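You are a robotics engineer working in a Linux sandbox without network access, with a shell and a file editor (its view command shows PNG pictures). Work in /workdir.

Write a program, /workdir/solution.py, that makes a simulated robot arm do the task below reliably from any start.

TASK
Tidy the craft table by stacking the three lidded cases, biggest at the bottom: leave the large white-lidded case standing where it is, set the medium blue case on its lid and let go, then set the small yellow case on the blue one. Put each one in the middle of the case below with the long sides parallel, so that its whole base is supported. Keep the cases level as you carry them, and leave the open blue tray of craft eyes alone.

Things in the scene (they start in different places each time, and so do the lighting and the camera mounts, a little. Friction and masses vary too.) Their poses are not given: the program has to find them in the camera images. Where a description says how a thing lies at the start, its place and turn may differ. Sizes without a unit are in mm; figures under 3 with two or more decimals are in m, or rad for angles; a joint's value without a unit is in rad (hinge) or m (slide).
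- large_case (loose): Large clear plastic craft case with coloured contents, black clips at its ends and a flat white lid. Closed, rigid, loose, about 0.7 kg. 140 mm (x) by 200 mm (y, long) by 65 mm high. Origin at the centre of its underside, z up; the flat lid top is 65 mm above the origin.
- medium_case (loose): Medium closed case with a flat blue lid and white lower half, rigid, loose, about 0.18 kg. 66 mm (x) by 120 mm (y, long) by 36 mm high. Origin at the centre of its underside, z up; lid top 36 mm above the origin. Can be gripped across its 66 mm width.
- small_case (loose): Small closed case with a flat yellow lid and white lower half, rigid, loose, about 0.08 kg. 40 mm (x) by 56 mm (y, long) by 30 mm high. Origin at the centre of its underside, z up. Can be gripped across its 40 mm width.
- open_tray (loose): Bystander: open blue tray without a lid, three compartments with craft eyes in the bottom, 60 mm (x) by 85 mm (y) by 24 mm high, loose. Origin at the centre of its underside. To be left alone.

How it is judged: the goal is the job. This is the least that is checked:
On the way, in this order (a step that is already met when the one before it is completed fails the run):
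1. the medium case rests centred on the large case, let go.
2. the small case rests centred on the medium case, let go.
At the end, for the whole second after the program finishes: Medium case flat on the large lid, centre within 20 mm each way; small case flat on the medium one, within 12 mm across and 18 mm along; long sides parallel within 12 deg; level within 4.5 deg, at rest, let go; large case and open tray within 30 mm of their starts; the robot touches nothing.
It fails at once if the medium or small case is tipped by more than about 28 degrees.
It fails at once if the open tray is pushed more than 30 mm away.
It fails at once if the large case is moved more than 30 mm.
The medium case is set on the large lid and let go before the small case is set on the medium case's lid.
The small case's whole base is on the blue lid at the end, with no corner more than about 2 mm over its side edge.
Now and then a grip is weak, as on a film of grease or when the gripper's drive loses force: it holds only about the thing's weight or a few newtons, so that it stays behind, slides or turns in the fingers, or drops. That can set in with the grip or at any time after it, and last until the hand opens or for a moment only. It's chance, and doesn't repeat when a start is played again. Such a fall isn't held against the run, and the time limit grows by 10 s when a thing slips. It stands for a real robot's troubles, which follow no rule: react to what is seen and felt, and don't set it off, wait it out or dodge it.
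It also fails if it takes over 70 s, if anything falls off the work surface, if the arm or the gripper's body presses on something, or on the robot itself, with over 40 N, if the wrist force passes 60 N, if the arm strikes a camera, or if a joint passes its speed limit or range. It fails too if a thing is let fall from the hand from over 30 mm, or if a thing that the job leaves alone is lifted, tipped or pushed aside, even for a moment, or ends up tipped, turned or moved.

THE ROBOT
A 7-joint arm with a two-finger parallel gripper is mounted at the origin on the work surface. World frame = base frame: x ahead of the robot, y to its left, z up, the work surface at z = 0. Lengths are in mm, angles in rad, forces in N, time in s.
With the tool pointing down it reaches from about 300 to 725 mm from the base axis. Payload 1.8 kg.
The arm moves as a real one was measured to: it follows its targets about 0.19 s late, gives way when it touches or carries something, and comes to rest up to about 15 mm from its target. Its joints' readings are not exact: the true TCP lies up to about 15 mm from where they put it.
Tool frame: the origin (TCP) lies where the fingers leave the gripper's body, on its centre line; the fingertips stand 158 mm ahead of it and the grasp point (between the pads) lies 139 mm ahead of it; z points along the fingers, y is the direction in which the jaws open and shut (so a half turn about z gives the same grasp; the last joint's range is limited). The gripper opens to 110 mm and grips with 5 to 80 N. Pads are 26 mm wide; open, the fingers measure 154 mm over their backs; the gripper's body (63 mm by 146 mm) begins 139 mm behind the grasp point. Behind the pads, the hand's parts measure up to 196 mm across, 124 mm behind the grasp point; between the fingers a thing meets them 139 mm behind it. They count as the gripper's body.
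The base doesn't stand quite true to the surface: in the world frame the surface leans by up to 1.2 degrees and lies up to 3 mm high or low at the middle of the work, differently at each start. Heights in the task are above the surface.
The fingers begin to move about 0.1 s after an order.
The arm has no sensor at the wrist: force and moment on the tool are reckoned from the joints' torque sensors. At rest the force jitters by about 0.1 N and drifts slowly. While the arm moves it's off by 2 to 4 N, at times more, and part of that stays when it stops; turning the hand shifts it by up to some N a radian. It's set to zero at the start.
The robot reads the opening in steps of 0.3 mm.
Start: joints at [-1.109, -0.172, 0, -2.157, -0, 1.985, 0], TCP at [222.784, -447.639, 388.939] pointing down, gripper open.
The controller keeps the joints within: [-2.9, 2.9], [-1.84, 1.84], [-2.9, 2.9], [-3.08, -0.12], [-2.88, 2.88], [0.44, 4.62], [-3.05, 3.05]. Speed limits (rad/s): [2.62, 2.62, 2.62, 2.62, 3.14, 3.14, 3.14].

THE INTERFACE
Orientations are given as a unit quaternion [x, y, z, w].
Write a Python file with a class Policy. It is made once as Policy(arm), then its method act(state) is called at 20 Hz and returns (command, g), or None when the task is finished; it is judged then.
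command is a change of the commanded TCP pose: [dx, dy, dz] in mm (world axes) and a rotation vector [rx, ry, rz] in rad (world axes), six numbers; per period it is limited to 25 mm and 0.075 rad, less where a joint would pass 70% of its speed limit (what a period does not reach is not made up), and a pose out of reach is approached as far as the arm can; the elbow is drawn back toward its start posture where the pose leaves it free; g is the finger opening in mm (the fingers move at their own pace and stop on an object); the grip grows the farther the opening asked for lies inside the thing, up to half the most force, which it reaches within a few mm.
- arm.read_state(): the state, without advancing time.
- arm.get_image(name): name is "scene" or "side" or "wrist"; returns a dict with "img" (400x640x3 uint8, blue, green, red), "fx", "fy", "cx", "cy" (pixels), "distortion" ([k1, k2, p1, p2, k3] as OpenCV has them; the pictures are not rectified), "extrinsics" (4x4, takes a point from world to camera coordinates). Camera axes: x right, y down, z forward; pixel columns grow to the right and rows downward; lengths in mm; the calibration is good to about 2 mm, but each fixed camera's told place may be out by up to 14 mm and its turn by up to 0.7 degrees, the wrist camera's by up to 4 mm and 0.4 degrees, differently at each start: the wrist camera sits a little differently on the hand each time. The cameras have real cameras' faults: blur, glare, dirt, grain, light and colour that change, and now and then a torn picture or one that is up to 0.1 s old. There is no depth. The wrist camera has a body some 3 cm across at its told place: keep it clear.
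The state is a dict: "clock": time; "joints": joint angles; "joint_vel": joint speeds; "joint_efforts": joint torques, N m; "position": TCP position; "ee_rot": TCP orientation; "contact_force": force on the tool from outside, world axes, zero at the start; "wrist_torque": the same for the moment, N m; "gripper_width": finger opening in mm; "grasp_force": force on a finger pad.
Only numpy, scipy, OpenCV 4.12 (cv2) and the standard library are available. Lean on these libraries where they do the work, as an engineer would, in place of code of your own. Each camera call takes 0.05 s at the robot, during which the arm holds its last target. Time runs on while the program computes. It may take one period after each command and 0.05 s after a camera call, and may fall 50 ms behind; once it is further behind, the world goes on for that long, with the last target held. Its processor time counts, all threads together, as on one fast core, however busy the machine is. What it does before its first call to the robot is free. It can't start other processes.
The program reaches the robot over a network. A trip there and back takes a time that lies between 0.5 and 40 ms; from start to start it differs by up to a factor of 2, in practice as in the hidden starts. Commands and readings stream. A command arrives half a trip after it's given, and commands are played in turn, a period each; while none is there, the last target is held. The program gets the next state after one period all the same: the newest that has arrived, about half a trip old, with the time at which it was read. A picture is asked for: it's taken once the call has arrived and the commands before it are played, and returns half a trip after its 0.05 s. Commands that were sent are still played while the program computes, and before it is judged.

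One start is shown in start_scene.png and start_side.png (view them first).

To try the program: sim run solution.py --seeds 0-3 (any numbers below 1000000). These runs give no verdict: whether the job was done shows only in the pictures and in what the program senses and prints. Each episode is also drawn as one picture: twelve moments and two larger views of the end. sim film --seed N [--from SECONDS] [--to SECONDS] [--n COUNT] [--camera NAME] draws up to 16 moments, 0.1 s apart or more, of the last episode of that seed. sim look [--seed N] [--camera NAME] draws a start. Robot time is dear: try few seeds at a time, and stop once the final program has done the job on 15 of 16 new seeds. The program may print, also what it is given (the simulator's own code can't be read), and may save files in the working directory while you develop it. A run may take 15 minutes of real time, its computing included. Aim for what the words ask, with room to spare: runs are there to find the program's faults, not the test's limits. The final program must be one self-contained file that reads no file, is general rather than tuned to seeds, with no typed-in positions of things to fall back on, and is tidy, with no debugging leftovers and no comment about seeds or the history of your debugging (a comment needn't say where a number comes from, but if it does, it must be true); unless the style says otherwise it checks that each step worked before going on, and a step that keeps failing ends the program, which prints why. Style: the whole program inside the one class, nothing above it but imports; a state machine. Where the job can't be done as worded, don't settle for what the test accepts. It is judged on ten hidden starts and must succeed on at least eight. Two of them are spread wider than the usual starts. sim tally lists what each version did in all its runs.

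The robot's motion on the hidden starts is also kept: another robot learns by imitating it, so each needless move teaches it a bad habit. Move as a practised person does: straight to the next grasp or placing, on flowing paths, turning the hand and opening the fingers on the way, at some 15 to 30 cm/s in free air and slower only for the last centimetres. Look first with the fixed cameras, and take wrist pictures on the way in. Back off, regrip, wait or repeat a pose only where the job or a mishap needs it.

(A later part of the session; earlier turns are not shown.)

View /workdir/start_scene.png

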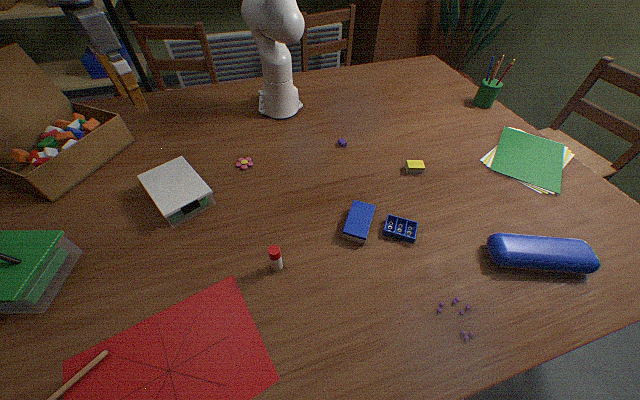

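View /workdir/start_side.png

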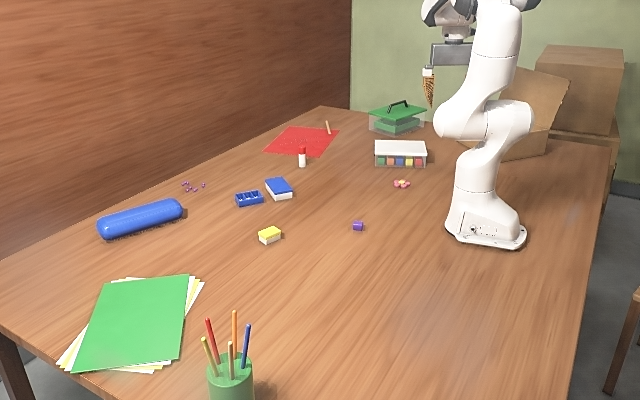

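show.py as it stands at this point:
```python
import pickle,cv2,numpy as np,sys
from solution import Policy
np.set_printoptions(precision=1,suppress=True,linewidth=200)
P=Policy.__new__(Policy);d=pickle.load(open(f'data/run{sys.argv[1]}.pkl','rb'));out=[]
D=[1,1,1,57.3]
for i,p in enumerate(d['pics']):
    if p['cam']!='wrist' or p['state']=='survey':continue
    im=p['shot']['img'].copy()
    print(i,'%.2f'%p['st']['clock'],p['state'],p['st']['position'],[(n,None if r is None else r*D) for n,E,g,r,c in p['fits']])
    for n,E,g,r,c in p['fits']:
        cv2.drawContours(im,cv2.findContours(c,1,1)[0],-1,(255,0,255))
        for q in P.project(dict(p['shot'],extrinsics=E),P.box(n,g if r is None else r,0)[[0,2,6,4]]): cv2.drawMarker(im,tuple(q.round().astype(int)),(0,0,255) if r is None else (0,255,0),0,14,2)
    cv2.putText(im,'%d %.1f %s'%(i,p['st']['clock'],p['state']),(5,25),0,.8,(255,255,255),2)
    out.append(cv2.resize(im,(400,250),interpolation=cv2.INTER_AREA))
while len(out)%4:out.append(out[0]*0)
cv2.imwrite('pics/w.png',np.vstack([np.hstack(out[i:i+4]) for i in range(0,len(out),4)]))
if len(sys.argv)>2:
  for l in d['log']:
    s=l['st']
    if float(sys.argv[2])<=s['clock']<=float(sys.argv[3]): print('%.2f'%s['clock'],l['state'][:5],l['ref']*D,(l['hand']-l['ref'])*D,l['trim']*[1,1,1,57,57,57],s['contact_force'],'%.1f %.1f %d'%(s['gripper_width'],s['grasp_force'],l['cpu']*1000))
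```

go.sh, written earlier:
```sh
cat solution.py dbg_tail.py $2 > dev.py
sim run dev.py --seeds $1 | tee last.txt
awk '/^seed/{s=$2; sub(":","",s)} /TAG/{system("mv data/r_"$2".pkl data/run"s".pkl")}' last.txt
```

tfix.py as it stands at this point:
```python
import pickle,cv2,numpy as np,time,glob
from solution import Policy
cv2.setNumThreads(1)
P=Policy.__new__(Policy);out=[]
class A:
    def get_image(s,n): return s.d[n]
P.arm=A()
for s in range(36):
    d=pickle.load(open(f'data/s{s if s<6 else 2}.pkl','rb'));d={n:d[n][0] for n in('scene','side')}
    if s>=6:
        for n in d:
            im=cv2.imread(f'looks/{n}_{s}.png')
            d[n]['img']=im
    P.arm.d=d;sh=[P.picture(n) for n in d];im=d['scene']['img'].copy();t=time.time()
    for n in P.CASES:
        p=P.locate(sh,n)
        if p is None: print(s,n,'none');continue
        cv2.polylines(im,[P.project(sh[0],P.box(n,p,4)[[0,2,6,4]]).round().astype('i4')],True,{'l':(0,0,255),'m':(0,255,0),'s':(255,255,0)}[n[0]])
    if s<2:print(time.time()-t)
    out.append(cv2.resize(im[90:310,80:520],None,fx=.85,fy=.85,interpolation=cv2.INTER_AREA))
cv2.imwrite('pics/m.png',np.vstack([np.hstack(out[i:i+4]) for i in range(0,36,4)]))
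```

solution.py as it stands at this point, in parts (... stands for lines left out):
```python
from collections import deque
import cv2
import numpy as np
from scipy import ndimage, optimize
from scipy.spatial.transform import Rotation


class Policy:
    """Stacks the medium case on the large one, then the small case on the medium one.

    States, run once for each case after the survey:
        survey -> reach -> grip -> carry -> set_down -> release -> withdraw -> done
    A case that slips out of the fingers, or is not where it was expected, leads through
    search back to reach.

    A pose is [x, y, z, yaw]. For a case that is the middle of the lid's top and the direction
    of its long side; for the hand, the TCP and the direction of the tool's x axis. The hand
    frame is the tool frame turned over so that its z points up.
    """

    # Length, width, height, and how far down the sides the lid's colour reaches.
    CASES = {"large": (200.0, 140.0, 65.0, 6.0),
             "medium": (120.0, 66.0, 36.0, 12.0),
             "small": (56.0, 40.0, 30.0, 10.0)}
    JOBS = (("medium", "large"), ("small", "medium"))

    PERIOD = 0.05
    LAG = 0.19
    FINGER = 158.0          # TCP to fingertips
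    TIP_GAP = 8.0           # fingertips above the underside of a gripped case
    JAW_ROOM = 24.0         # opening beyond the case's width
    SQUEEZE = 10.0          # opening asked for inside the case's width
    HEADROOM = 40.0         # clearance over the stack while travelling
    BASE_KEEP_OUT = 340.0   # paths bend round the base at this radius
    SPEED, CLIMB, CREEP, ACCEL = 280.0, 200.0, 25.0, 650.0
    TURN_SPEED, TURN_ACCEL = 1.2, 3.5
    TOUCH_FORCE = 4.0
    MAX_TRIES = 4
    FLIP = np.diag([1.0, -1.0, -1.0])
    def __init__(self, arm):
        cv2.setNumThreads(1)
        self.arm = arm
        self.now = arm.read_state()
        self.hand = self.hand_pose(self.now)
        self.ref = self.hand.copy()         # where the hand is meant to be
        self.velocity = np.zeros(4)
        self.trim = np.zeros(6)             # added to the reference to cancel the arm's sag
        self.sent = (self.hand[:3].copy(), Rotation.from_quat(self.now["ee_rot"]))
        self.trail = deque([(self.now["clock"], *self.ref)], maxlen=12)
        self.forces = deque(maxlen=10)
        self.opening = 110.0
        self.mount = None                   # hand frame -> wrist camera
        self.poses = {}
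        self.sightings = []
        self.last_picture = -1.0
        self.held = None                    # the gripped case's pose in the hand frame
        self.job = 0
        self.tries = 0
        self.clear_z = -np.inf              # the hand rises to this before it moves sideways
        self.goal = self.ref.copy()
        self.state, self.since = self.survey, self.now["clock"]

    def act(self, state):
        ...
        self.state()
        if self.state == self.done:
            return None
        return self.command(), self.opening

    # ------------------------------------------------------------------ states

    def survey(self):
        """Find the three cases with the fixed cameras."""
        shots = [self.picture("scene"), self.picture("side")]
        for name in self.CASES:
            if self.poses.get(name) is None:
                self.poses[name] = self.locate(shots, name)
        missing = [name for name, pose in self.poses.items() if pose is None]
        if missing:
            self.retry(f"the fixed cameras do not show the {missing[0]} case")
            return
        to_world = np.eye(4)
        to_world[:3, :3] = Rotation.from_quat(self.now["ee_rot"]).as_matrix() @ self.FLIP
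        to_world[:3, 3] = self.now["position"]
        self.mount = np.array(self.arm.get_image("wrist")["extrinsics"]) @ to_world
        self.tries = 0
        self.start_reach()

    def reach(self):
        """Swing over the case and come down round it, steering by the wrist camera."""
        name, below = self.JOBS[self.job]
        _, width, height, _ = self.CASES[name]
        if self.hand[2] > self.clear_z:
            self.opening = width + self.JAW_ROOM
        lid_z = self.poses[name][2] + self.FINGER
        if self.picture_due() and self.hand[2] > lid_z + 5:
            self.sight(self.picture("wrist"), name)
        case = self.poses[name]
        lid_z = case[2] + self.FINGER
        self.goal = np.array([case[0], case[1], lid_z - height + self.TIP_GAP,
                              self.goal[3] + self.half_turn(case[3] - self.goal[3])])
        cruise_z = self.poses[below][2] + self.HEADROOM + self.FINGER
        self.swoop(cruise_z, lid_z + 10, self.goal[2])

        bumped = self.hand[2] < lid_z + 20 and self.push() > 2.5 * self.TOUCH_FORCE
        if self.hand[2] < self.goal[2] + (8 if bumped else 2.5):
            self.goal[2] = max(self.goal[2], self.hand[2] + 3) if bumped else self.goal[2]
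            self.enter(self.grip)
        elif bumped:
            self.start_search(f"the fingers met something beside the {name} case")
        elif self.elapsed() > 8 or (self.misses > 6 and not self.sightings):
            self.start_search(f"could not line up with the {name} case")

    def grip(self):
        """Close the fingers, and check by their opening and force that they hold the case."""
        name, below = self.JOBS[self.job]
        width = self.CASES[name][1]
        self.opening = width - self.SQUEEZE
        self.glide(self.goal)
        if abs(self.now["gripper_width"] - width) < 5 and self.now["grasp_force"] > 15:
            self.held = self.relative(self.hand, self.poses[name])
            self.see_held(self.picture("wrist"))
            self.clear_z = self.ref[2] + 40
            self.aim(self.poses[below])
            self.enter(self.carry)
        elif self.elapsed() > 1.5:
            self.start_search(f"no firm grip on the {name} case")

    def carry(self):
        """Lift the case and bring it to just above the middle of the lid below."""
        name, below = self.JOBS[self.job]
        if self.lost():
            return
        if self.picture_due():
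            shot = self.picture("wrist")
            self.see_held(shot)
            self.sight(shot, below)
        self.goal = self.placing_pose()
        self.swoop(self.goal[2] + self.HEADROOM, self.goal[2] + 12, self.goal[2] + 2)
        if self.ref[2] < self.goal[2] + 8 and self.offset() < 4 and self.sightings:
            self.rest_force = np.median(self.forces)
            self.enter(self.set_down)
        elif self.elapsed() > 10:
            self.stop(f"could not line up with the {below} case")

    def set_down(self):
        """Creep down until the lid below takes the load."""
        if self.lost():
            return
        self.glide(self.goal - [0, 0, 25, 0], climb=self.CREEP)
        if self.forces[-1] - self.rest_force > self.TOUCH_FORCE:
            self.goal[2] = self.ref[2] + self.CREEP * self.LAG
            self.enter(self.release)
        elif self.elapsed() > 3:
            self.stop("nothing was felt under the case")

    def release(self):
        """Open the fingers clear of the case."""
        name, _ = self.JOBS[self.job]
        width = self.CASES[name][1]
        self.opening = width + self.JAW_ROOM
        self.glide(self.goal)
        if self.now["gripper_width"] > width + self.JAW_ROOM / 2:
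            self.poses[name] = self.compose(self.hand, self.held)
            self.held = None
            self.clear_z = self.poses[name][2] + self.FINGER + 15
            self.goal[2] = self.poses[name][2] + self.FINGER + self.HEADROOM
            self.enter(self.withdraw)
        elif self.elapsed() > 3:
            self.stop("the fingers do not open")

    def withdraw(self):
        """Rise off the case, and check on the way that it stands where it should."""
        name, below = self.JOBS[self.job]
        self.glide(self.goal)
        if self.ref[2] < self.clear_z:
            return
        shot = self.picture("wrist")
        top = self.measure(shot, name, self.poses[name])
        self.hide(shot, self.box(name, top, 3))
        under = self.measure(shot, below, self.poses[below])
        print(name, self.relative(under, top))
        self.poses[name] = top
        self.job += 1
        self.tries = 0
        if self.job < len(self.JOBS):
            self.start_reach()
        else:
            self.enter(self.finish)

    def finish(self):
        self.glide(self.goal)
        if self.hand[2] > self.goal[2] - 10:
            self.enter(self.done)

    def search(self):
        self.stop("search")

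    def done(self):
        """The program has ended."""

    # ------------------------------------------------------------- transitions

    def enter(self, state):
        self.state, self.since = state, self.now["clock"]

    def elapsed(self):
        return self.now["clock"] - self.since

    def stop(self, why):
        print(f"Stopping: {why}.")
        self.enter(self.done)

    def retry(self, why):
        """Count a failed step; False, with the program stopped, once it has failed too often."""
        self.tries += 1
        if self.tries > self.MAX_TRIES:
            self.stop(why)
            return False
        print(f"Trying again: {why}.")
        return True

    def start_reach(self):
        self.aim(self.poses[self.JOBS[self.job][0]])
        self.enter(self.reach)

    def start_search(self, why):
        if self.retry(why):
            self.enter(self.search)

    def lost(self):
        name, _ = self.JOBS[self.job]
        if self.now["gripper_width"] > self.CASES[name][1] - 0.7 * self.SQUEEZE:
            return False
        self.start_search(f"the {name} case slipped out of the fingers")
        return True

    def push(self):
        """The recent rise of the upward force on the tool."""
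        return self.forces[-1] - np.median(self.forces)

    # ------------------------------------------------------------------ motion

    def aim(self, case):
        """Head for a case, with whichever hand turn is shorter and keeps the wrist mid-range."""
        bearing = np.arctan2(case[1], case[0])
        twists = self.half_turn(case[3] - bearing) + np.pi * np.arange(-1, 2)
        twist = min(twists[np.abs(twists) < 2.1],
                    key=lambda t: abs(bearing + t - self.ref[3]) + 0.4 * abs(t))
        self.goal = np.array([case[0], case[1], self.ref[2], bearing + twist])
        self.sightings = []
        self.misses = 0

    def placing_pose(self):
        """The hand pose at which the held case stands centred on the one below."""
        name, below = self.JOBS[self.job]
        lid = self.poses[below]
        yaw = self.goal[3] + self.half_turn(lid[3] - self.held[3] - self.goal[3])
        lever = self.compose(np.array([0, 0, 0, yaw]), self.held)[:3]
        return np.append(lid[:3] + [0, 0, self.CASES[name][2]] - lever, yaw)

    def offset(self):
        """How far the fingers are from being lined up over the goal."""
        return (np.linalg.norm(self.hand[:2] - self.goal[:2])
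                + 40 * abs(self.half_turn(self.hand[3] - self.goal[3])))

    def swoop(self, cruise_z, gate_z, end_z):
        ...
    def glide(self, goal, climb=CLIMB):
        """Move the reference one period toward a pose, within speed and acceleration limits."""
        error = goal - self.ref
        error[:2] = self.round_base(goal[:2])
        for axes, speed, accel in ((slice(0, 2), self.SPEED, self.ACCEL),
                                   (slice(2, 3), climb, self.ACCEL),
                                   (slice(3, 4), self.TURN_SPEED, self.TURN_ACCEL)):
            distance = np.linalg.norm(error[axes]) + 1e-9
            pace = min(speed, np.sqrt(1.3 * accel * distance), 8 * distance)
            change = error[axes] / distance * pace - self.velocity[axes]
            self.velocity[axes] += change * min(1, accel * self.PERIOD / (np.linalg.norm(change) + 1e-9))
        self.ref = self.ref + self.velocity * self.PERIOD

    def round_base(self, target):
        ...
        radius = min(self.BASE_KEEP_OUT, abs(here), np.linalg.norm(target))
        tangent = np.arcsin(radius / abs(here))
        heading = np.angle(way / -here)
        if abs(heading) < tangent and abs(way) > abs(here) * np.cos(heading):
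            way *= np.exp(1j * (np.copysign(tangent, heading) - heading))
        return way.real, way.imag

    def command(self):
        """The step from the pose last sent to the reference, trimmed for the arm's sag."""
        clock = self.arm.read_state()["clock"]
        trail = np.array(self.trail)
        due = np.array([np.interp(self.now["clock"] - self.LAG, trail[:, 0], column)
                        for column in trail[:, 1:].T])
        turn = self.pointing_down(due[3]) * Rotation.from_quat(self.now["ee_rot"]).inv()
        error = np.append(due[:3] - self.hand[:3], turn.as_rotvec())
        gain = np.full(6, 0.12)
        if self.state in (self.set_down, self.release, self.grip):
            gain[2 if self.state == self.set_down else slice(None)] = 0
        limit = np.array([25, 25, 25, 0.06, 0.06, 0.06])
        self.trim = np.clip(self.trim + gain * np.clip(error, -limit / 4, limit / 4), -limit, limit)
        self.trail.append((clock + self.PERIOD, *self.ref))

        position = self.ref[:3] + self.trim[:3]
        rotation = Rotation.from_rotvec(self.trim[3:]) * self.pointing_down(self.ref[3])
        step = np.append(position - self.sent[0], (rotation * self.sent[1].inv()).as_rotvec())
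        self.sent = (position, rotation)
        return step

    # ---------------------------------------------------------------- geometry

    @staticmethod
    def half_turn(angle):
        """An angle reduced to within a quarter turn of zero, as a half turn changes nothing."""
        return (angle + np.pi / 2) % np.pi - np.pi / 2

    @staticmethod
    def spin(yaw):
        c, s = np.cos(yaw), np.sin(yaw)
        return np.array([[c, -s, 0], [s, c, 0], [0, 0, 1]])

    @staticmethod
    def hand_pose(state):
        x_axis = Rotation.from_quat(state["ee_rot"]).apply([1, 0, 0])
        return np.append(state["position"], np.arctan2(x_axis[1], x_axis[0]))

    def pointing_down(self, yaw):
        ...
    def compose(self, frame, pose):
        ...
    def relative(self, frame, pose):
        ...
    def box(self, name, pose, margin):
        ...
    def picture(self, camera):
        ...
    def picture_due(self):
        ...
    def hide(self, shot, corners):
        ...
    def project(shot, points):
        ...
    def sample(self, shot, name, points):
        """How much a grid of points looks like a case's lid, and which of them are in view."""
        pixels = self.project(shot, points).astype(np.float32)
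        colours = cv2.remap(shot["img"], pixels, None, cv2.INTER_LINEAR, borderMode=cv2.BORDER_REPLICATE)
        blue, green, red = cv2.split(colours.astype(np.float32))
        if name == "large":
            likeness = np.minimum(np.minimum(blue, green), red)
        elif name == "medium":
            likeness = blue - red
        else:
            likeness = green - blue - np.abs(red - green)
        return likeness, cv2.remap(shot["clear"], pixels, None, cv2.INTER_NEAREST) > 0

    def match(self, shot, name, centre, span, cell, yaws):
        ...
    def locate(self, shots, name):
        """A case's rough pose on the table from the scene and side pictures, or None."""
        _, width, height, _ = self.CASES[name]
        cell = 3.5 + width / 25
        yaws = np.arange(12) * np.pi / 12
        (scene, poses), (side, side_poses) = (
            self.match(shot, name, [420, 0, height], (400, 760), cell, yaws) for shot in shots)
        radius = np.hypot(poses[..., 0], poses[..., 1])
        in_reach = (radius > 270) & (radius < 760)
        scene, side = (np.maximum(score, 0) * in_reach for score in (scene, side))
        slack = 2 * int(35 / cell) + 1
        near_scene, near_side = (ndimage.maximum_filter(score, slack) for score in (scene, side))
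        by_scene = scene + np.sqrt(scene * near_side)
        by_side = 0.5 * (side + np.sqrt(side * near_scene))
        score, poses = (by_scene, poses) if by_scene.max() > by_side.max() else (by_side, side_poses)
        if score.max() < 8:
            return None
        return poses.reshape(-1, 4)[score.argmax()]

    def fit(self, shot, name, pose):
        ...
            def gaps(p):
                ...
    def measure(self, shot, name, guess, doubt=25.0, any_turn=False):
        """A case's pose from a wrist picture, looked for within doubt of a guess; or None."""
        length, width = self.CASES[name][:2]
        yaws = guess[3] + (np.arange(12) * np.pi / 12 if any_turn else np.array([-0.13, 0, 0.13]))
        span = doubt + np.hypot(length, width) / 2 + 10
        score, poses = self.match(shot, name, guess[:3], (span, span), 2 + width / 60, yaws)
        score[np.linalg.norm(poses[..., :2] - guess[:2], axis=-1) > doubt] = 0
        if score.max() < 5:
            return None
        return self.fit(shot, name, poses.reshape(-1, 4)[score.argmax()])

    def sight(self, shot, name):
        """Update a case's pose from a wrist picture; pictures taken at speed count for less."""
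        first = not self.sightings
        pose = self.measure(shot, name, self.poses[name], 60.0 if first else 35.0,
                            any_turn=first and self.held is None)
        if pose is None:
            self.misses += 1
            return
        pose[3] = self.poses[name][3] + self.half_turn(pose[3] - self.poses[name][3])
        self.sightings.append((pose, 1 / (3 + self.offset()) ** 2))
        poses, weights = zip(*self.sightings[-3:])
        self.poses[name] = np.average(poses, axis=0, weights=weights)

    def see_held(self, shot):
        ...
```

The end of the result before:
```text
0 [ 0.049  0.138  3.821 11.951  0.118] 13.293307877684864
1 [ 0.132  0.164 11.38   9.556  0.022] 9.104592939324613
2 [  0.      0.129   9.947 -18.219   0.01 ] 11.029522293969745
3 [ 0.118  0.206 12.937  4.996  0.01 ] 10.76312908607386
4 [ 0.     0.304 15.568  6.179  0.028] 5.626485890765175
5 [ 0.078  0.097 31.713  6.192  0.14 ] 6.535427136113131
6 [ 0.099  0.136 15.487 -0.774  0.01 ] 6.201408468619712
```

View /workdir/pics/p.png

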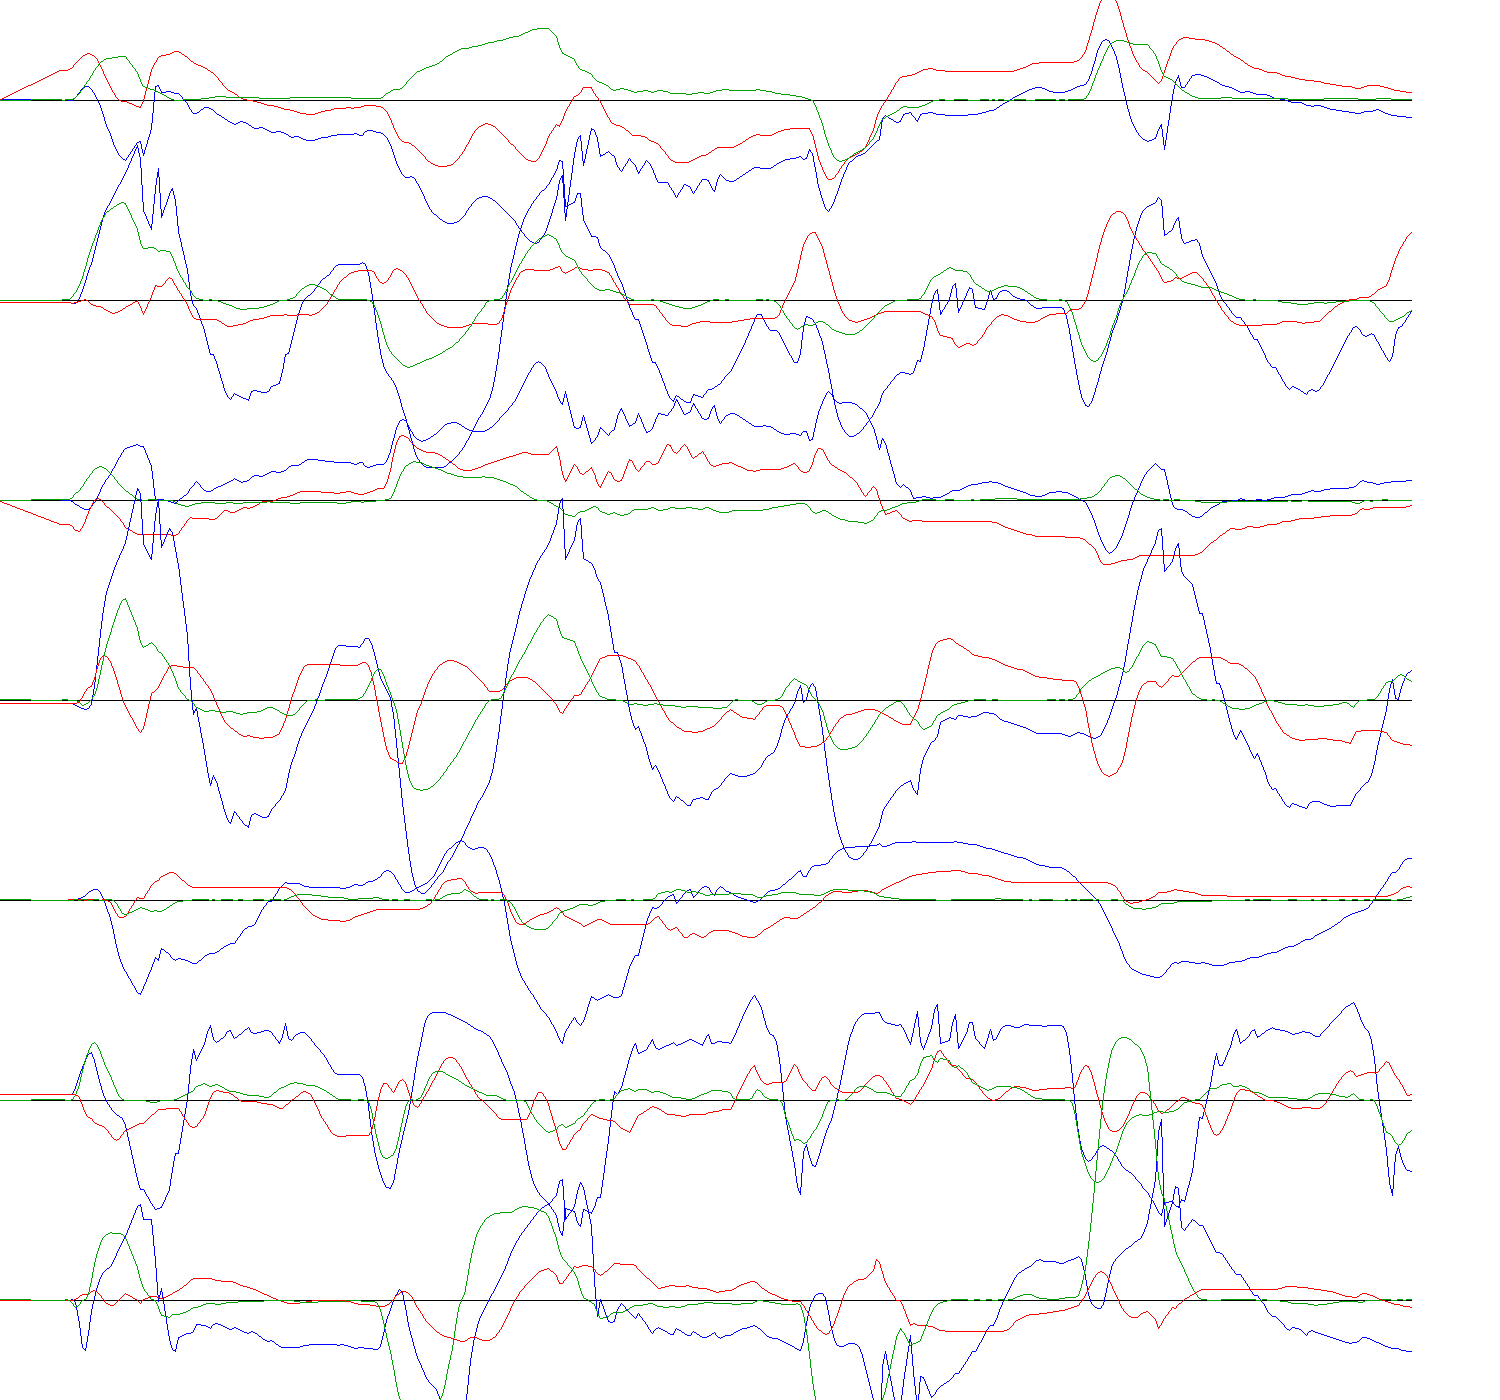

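```bash
cd /workdir; cat > ed.py <<'E'
import re
s=open('solution.py').read()
def rep(a,b):
    global s
    assert s.count(a)==1,(s.count(a),a); s=s.replace(a,b)
def meth(name,new):
    global s
    m=re.search(r'    def %s\(.*?(?=\n    (def |@|# ---)|\Z)'%name,s,re.S); s=s[:m.start()]+new.strip('\n')+'\n'+s[m.end():]
def save(): open('solution.py','w').write(s)
E
cat > e1.py <<'E'
from ed import *
rep('''-> withdraw -> done
    A case that slips out of the fingers, or is not where it was expected, leads through
    search back to reach.''','''-> withdraw -> finish
    A grip that feels weak leads through reopen back to grip. A case that slips out of the
    fingers, or is not where it was expected, leads through search back to reach.''')
rep("    LAG = 0.19\n","    DELAY, LAG = 0.07, 0.16  # the arm's response: a dead time, then a first-order lag\n")
rep("TIP_GAP = 8.0 ","TIP_GAP = 10.0")
rep("        self.trim = np.zeros(6)             # added to the reference to cancel the arm's sag\n",
"""        self.expected = self.hand.copy()    # where a lagging but frictionless arm would be
        self.expected_at = self.now["clock"]
        self.trim = np.zeros(6)             # integral of the tracking error
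""")
rep("        self.forces = deque(maxlen=10)","        self.forces = deque(maxlen=14)")
rep("        self.sightings = []\n        self.last_picture","        self.sightings = []\n        self.misses = 0\n        self.rest_force = 0.0\n        self.last_picture")
rep("self.poses = {}","self.poses = dict.fromkeys(self.CASES)")
meth('survey','''
    def survey(self):
        """Find the three cases with the fixed cameras."""
        shots = [self.picture("scene"), self.picture("side")]
        for name in self.CASES:
            self.poses[name] = self.locate(shots, name)
            if self.poses[name] is None:
                self.retry(f"the fixed cameras do not show the {name} case")
                return
        to_world = np.eye(4)
        to_world[:3, :3] = Rotation.from_quat(self.now["ee_rot"]).as_matrix() @ self.FLIP
        to_world[:3, 3] = self.now["position"]
        self.mount = np.array(self.arm.get_image("wrist")["extrinsics"]) @ to_world
        self.tries = 0
        self.start_reach()
''')
meth('reach','''
    def reach(self):
        """Swing over the case and come down round it, steering by the wrist camera."""
        name, below = self.JOBS[self.job]
        _, width, height, _ = self.CASES[name]
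        if self.picture_due(80) and self.hand[2] > self.poses[name][2] + self.FINGER + 5:
            self.sight(self.picture("wrist"), name)
        case = self.poses[name]
        lid_z = case[2] + self.FINGER
        self.goal = np.array([case[0], case[1], lid_z - height + self.TIP_GAP,
                              self.goal[3] + self.half_turn(case[3] - self.goal[3])])
        room = self.finger_room(name)
        self.opening = width + np.clip(room - 16, 14, self.JAW_ROOM)
        gate_z = max(lid_z, self.poses["large"][2] + self.FINGER) if room < 50 else lid_z
        cruise_z = max(lid_z, self.poses[below][2] + self.FINGER) + self.HEADROOM
        self.swoop(cruise_z, gate_z + 12, self.goal[2], bool(self.sightings))

        bumped = self.offset() < 40 and self.bumped()
        if self.hand[2] < self.goal[2] + (8 if bumped else 4):
            if bumped:
                self.unload(3)
            self.enter(self.grip)
        elif bumped:
            self.unload(3)
            self.start_search(f"the fingers met something beside the {name} case")
        elif self.elapsed() > 10 or (self.misses > 4 and not self.sightings):
            self.start_search(f"could not line up with the {name} case")
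''')
meth('grip','''
    def grip(self):
        """Close the fingers, and check by their opening and force that they hold the case."""
        name, below = self.JOBS[self.job]
        width = self.CASES[name][1]
        self.opening = width - self.SQUEEZE
        self.glide(self.goal)
        on_case = abs(self.now["gripper_width"] - width) < 5
        if on_case and self.now["grasp_force"] > 15:
            self.held = self.relative(self.hand, self.poses[name]) * [1, 0, 1, 0]
            self.see_held(self.picture("wrist"))
            self.clear_z = min(self.ref[2] + 40, self.placing_pose()[2] + 15)
            self.aim(self.poses[below])
            self.enter(self.carry)
        elif self.elapsed() > 0.9:
            if not on_case:
                self.start_search(f"the fingers did not close on the {name} case")
            elif self.retry(f"the grip on the {name} case is weak"):
                self.enter(self.reopen)

    def reopen(self):
        """Ease the fingers off the standing case to grip it afresh."""
        width = self.CASES[self.JOBS[self.job][0]][1]
        self.opening = width + 14
        if self.now["gripper_width"] > width + 10 or self.elapsed() > 1.5:
            self.enter(self.grip)
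''')
meth('carry','''
    def carry(self):
        """Lift the case and bring it to just above the middle of the lid below."""
        name, below = self.JOBS[self.job]
        if self.lost():
            return
        if self.picture_due(80) and self.hand[2] > self.goal[2] + 18:
            shot = self.picture("wrist")
            self.see_held(shot)
            self.sight(shot, below)
        self.goal = self.placing_pose()
        # A lid that stays hidden is taken to be where it was last seen; withdraw checks the result.
        decided = bool(self.sightings) or self.misses > 4
        self.swoop(self.goal[2] + self.HEADROOM, self.goal[2] + 12, self.goal[2], decided)
        if self.ref[2] < self.clear_z:
            return
        if self.offset() < 8 and self.velocity[2] <= 0 and self.bumped():
            self.unload(1)
            self.enter(self.release)
        elif self.offset() < 8 and self.ref[2] < self.goal[2] + 6 and decided:
            self.rest_force = np.median(self.forces)
            self.enter(self.set_down)
        elif self.elapsed() > 12:
            self.stop(f"could not line the {name} case up with the {below} one")
''')
meth('set_down','''
    def set_down(self):
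        """Creep down until the lid below takes the load."""
        if self.lost():
            return
        self.glide(self.goal - [0, 0, 25, 0], climb=self.CREEP)
        if self.forces[-1] - self.rest_force > self.TOUCH_FORCE:
            self.unload(1)
            self.enter(self.release)
        elif self.elapsed() > 3:
            self.stop("nothing was felt under the case")
''')
meth('release','''
    def release(self):
        """Open the fingers clear of the case."""
        name, _ = self.JOBS[self.job]
        width = self.CASES[name][1]
        self.opening = width + self.JAW_ROOM
        if self.now["gripper_width"] > width + 6:
            self.poses[name] = self.compose(self.hand, self.held)
            self.held = None
            self.misses = 0
            self.clear_z = self.poses[name][2] + self.FINGER + 15
            self.goal[2] = self.poses[name][2] + self.FINGER + self.HEADROOM
            self.enter(self.withdraw)
        elif self.elapsed() > 3:
            self.stop("the fingers do not open")
''')
meth('withdraw','''
    def withdraw(self):
        """Rise off the case, and look on the way whether it stands where it should."""
        name, _ = self.JOBS[self.job]
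        self.glide(self.goal)
        if not self.picture_due(np.inf):
            return
        shot = self.picture("wrist")
        pose = self.measure(shot, name, self.poses[name])
        if pose is None:
            self.misses += 1
            if self.misses > 2:
                self.start_search(f"the {name} case is not seen where it was put")
        elif self.stacked(shot, pose):
            self.next_job()
        elif self.retry(f"the {name} case stands off centre"):
            self.start_reach()
''')
meth('finish','''
    def finish(self):
        """Come to rest clear of the stack."""
        self.glide(self.goal)
        if self.hand[2] > self.goal[2] - 10 or self.elapsed() > 2:
            print("The cases are stacked.")
            self.enter(self.done)
''')
meth('search','''
    def search(self):
        """Look for a mislaid case under the hand, and failing that with the fixed cameras."""
        name, below = self.JOBS[self.job]
        self.travel(self.goal + [0, 0, 35 * self.misses, 0])
        if self.elapsed() < 0.3 or not self.picture_due(np.inf):
            return
        shot = self.picture("wrist")
        large_top = self.poses["large"][2]
        for floor in sorted({large_top - self.CASES["large"][2], large_top, self.poses[below][2]}):
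            guess = np.array([*self.goal[:2], floor + self.CASES[name][2], 0.0])
            pose = self.measure(shot, name, guess, doubt=120.0, any_turn=True)
            if pose is not None:
                if self.stacked(shot, pose):
                    self.next_job()
                else:
                    self.start_reach()
                return
        self.misses += 1
        if self.misses > 3:
            pose = self.locate([self.picture("scene"), self.picture("side")], name)
            if pose is None:
                self.stop(f"no camera shows the {name} case")
            else:
                self.poses[name] = pose
                self.start_reach()
''')
meth('start_search','''
    def start_search(self, why):
        """Open the fingers and rise over the place where the case was last known to be."""
        if not self.retry(why):
            return
        name, below = self.JOBS[self.job]
        cruise_z = self.poses[below][2] + self.FINGER + self.CASES[name][2] + self.HEADROOM
        self.opening = self.CASES[name][1] + self.JAW_ROOM
        self.held = None
        self.misses = 0
        self.goal = np.array([*self.hand[:2], cruise_z, self.ref[3]])
        self.clear_z = cruise_z - self.HEADROOM + 10
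        self.enter(self.search)

    def next_job(self):
        self.job += 1
        self.tries = 0
        if self.job < len(self.JOBS):
            self.start_reach()
        else:
            self.enter(self.finish)
''')
rep('''    def lost(self):
''','''    def lost(self):
        """Whether the fingers have closed on nothing; if so, the search is started."""
''')
meth('push','''
    def bumped(self):
        """Whether the upward force on the tool has risen by more than motion explains."""
        return self.forces[-1] - np.median(self.forces) > 2 * self.TOUCH_FORCE

    def stacked(self, shot, pose):
        """Note the pose at which a picture shows the case; is it squarely on the one below?"""
        name, below = self.JOBS[self.job]
        self.poses[name] = pose
        self.hide(shot, self.box(name, pose, 2))
        under = self.measure(shot, below, self.poses[below])
        if under is not None:
            self.poses[below] = under
        error = self.relative(self.poses[below], pose) - [0, 0, self.CASES[name][2], 0]
        return bool(np.all(np.abs(error) < self.STACK_TOLERANCE))
''')
rep("    MAX_TRIES","    STACK_TOLERANCE = (9.0, 7.0, 12.0, 0.1)   # along, across, height, turn\n    MAX_TRIES")
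meth('swoop','''
    def swoop(self, cruise_z, gate_z, end_z, may_descend):
        """Travel at cruise_z and curve down to end_z, passing gate_z only when lined up."""
        away = np.linalg.norm(self.goal[:2] - self.ref[:2]) + 60 * abs(self.goal[3] - self.ref[3])
        ceiling = np.clip(self.ref[2], cruise_z, cruise_z + 0.3 * away)
        if not may_descend:
            z = ceiling
        elif self.offset() < (5 if self.ref[2] > gate_z - 2 else 8):
            z = end_z
        else:
            z = min(ceiling, gate_z + 1.5 * max(away - 3, self.offset() - 15, 0))
        climb = self.CLIMB if z > self.ref[2] else np.clip(4 * (self.ref[2] - end_z), 45, 180)
        self.travel(np.array([*self.goal[:2], z, self.goal[3]]), climb)

    def travel(self, goal, climb=CLIMB):
        """Glide toward a pose, but straight up for as long as the hand is below clear_z."""
        if self.ref[2] < self.clear_z:
            self.glide(np.array([*self.ref[:2], max(goal[2], self.clear_z + 5), self.ref[3]]))
        else:
            self.clear_z = -np.inf
            self.glide(goal, climb)

    def unload(self, lift):
        """Stop pressing: hold the hand just above the height at which it touched."""
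        self.goal[2] = self.ref[2] = self.expected[2] = self.hand[2] + lift
        self.velocity[:] = 0
        self.trail.clear()
        self.trail.append((self.now["clock"], *self.ref))
''')
meth('command','''
    def command(self):
        """The step to send: the reference, plus PI feedback against friction and sag."""
        clock = self.now["clock"]
        times, *columns = np.array(self.trail).T
        for moment in np.linspace(self.expected_at, clock, 6)[1:]:
            target = np.array([np.interp(moment - self.DELAY, times, column) for column in columns])
            self.expected += (target - self.expected) * -np.expm1((self.expected_at - clock) / 5 / self.LAG)
        self.expected_at = clock
        sent_at = max(self.arm.read_state()["clock"], times[-1])
        self.trail.extend([(sent_at, *self.trail[-1][1:]), (sent_at + self.PERIOD, *self.ref)])

        turn = self.pointing_down(self.expected[3]) * Rotation.from_quat(self.now["ee_rot"]).inv()
        limit = np.array([15, 15, 15, 0.04, 0.04, 0.04])
        error = np.clip(np.append(self.expected[:3] - self.hand[:3], turn.as_rotvec()), -limit, limit)
        if np.linalg.norm(self.ref[:2] - self.expected[:2]) > 12 or self.velocity[2] > 50:
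            self.trim *= 0.9
        elif self.state not in (self.grip, self.reopen, self.release):
            self.trim = np.clip(self.trim + 0.15 * error, -limit, limit)
        correction = self.trim + 1.2 * error

        position = self.ref[:3] + correction[:3]
        rotation = Rotation.from_rotvec(correction[3:]) * self.pointing_down(self.ref[3])
        shift, swing = position - self.sent[0], (rotation * self.sent[1].inv()).as_rotvec()
        shift, swing = self.capped(shift, 22.0), self.capped(swing, 0.072)
        self.sent = (self.sent[0] + shift, Rotation.from_rotvec(swing) * self.sent[1])
        return np.append(shift, swing)
''')
rep("change * min(1, accel * self.PERIOD / (np.linalg.norm(change) + 1e-9))","self.capped(change, accel * self.PERIOD)")
rep('''    @staticmethod
    def spin''','''    @staticmethod
    def capped(vector, length):
        return vector * length / max(np.linalg.norm(vector), length)

    @staticmethod
    def spin''')
meth('picture_due','''
    def picture_due(self, within):
        """Wrist pictures are taken at intervals, once the hand is clear and near its goal."""
        return (self.offset() < within and self.ref[2] >= self.clear_z
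                and self.now["clock"] - self.last_picture > 0.37)
''')
rep("likeness = green - blue - np.abs(red - green)","likeness = np.maximum(np.minimum(red, green) - blue, 0) - np.minimum(np.abs(red - green), 60)")
rep("        cell = 3.5 + width / 25\n","""        for other in list(self.CASES)[:list(self.CASES).index(name)]:
            self.hide(shots[0], self.box(other, self.poses[other], 3))
        cell = 3.5 + width / 18
""")
rep('''        return self.fit(shot, name, poses.reshape(-1, 4)[score.argmax()])
''','''        pose = self.fit(shot, name, poses.reshape(-1, 4)[score.argmax()])
        return pose if pose is not None and abs(pose[2] - guess[2]) < 28 else None
''')
rep("any_turn=first and self.held is None","any_turn=first and (self.held is None or self.misses > 1)")
save()
E
python3 e1.py; sed -i 's/P.arm.d=d;/P.arm.d=d;P.poses={};/; s/p=P.locate(sh,n)/p=P.poses[n]=P.locate(sh,n)/' tfix.py
cat > e2.py <<'E'
from ed import *
rep('''    def offset(self):''','''    def finger_room(self, name):
        """The gap between the large case and the places where the fingers take a case."""
        case, large = self.poses[name], self.poses["large"]
        if case[2] > large[2]:
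            return np.inf
        outline = cv2.convexHull(self.box("large", large, 0)[:, :2].astype(np.float32))
        half = self.CASES[name][1] / 2
        pads = [self.compose(case, np.array([x, y, 0, 0])) for x in (-13, 13) for y in (-half, half)]
        return min(-cv2.pointPolygonTest(outline, tuple(pad[:2]), True) for pad in pads)

    def offset(self):''')
save()
E
python3 e2.py; sed -i "s/    if s<2:print.*/    print(s,'%.2f'%(time.time()-t),[(int(P.finger_room(n)),int(np.hypot(*P.poses[n][:2]))) for n in ('medium','small')],P.poses['small'][:2].round())/" tfix.py; python3 tfix.py
cat >> dbg_tail.py <<'E'
    def enter(s, st):
        s.seq = getattr(s, 'seq', '') + ' %s@%.1f' % (st.__name__[:4], s.now['clock']); super().enter(st)
        if st == s.done: print(s.seq)
    def stacked(s, shot, pose):
        r = super().stacked(shot, pose); print('rel', (s.relative(s.poses[s.JOBS[s.job][1]], pose)*[1,1,1,57.3]).round(1), r); return r
E
bash go.sh 6; python3 show.py 6 1.5 9
```

View /workdir/pics/w.png

```text
0 0.44 [(666, 673), (223, 449)] [449.   7.]
1 0.45 [(654, 674), (205, 581)] [581.  24.]
2 0.45 [(263, 670), (240, 626)] [ 564. -274.]
3 0.45 [(470, 646), (177, 529)] [529.  18.]
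4 0.45 [(189, 609), (84, 611)] [ 558. -251.]
5 0.45 [(147, 484), (443, 579)] [541. 207.]
6 0.46 [(37, 611), (569, 659)] [495. 436.]
7 0.45 [(408, 457), (43, 568)] [564. -73.]
8 0.45 [(179, 583), (81, 556)] [489. 264.]
9 0.45 [(581, 533), (249, 608)] [604. -79.]
10 0.45 [(360, 426), (120, 506)] [506. -16.]
11 0.45 [(163, 534), (56, 445)] [363. 259.]
12 0.44 [(561, 524), (351, 585)] [581.  75.]
13 0.45 [(391, 485), (107, 557)] [552. -79.]
14 0.45 [(364, 478), (134, 592)] [592.  18.]
15 0.46 [(371, 617), (138, 542)] [484. 247.]
16 0.46 [(575, 692), (207, 552)] [552.  12.]
17 0.46 [(175, 601), (56, 594)] [569. 173.]
18 0.46 [(253, 515), (53, 509)] [449. 241.]
19 0.46 [(311, 613), (90, 517)] [518.   7.]
20 0.46 [(143, 738), (287, 566)] [478. 304.]
21 0.45 [(113, 476), (395, 463)] [421. 196.]
22 0.46 [(88, 544), (605, 676)] [552. 390.]
23 0.45 [(315, 686), (24, 583)] [ 535. -234.]
24 0.46 [(153, 489), (239, 712)] [ 598. -388.]
25 0.46 [(481, 521), (42, 585)] [ 569. -136.]
26 0.46 [(386, 547), (175, 583)] [581. -56.]
27 0.46 [(253, 639), (110, 616)] [ 524. -325.]
28 0.46 [(476, 698), (127, 495)] [489.  81.]
29 0.47 [(96, 501), (89, 481)] [ 392. -279.]
30 0.47 [(300, 575), (502, 643)] [587. 264.]
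31 0.47 [(574, 656), (133, 563)] [ 546. -136.]
32 0.46 [(264, 637), (286, 590)] [392. 442.]
33 0.47 [(487, 686), (172, 609)] [609.   1.]
34 0.46 [(59, 535), (340, 634)] [466. 430.]
35 0.46 [(93, 499), (417, 440)] [386. 213.]
seed 6: stopped at 56.22 s: the program stopped with an error, or used up its computing time (56.22 s, 1.09 s of it while the program computed)
  peaks (forces smoothed over 0.04 s; joint_speed as a share of its limit): {'wrist_N': 11.68, 'joint_speed': 0.31}
  printed:
    Traceback (most recent call last):
      File "/workdir/dev.py", line 677, in act
        if r is None or st['clock'] > 66: s.dump(); return None
                                          ~~~~~~^^
      File "/workdir/dev.py", line 668, in dump
        pickle.dump(dict(pics=s.pics, log=s.log, mount=s.mount), open('/workdir/data/r_%d.pkl' % s.tag(), 'wb'))
        ~~~~~~~~~~~^^^^^^^^^^^^^^^^^^^^^^^^^^^^^^^^^^^^^^^^^^^^^^^^^^^^^^^^^^^^^^^^^^^^^^^^^^^^^^^^^^^^^^^^^^^^^
    OSError: [Errno 27] File too large
    Trying again: could not line up with the medium case.
    rel [ 160.1 -101.1  -19.3   67.7] False
    Trying again: could not line up with the medium case.
    rel [ 160.4 -101.3  -21.5   67.9] False
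    Trying again: could not line up with the medium case.
    rel [ 160.2 -102.   -19.1   67.4] False
    Trying again: could not line up with the medium case.
    rel [ 160.9 -101.   -21.    67.1] False
    Stopping: could not line the medium case up with the large one.
     reac@0.0 sear@10.0 reac@10.5 sear@20.6 reac@20.9 sear@31.0 reac@31.4 sear@41.4 reac@41.7 grip@43.9 carr@44.2 done@56.2
seed 6 drawn, picture: /workdir/pics/film_8_6.png
1 run
Traceback (most recent call last):
  File "/workdir/show.py", line 4, in <module>
    P=Policy.__new__(Policy);d=pickle.load(open(f'data/run{sys.argv[1]}.pkl','rb'));out=[]
                                           ~~~~^^^^^^^^^^^^^^^^^^^^^^^^^^^^^^^^^^^
FileNotFoundError: [Errno 2] No such file or directory: 'data/run6.pkl'
```

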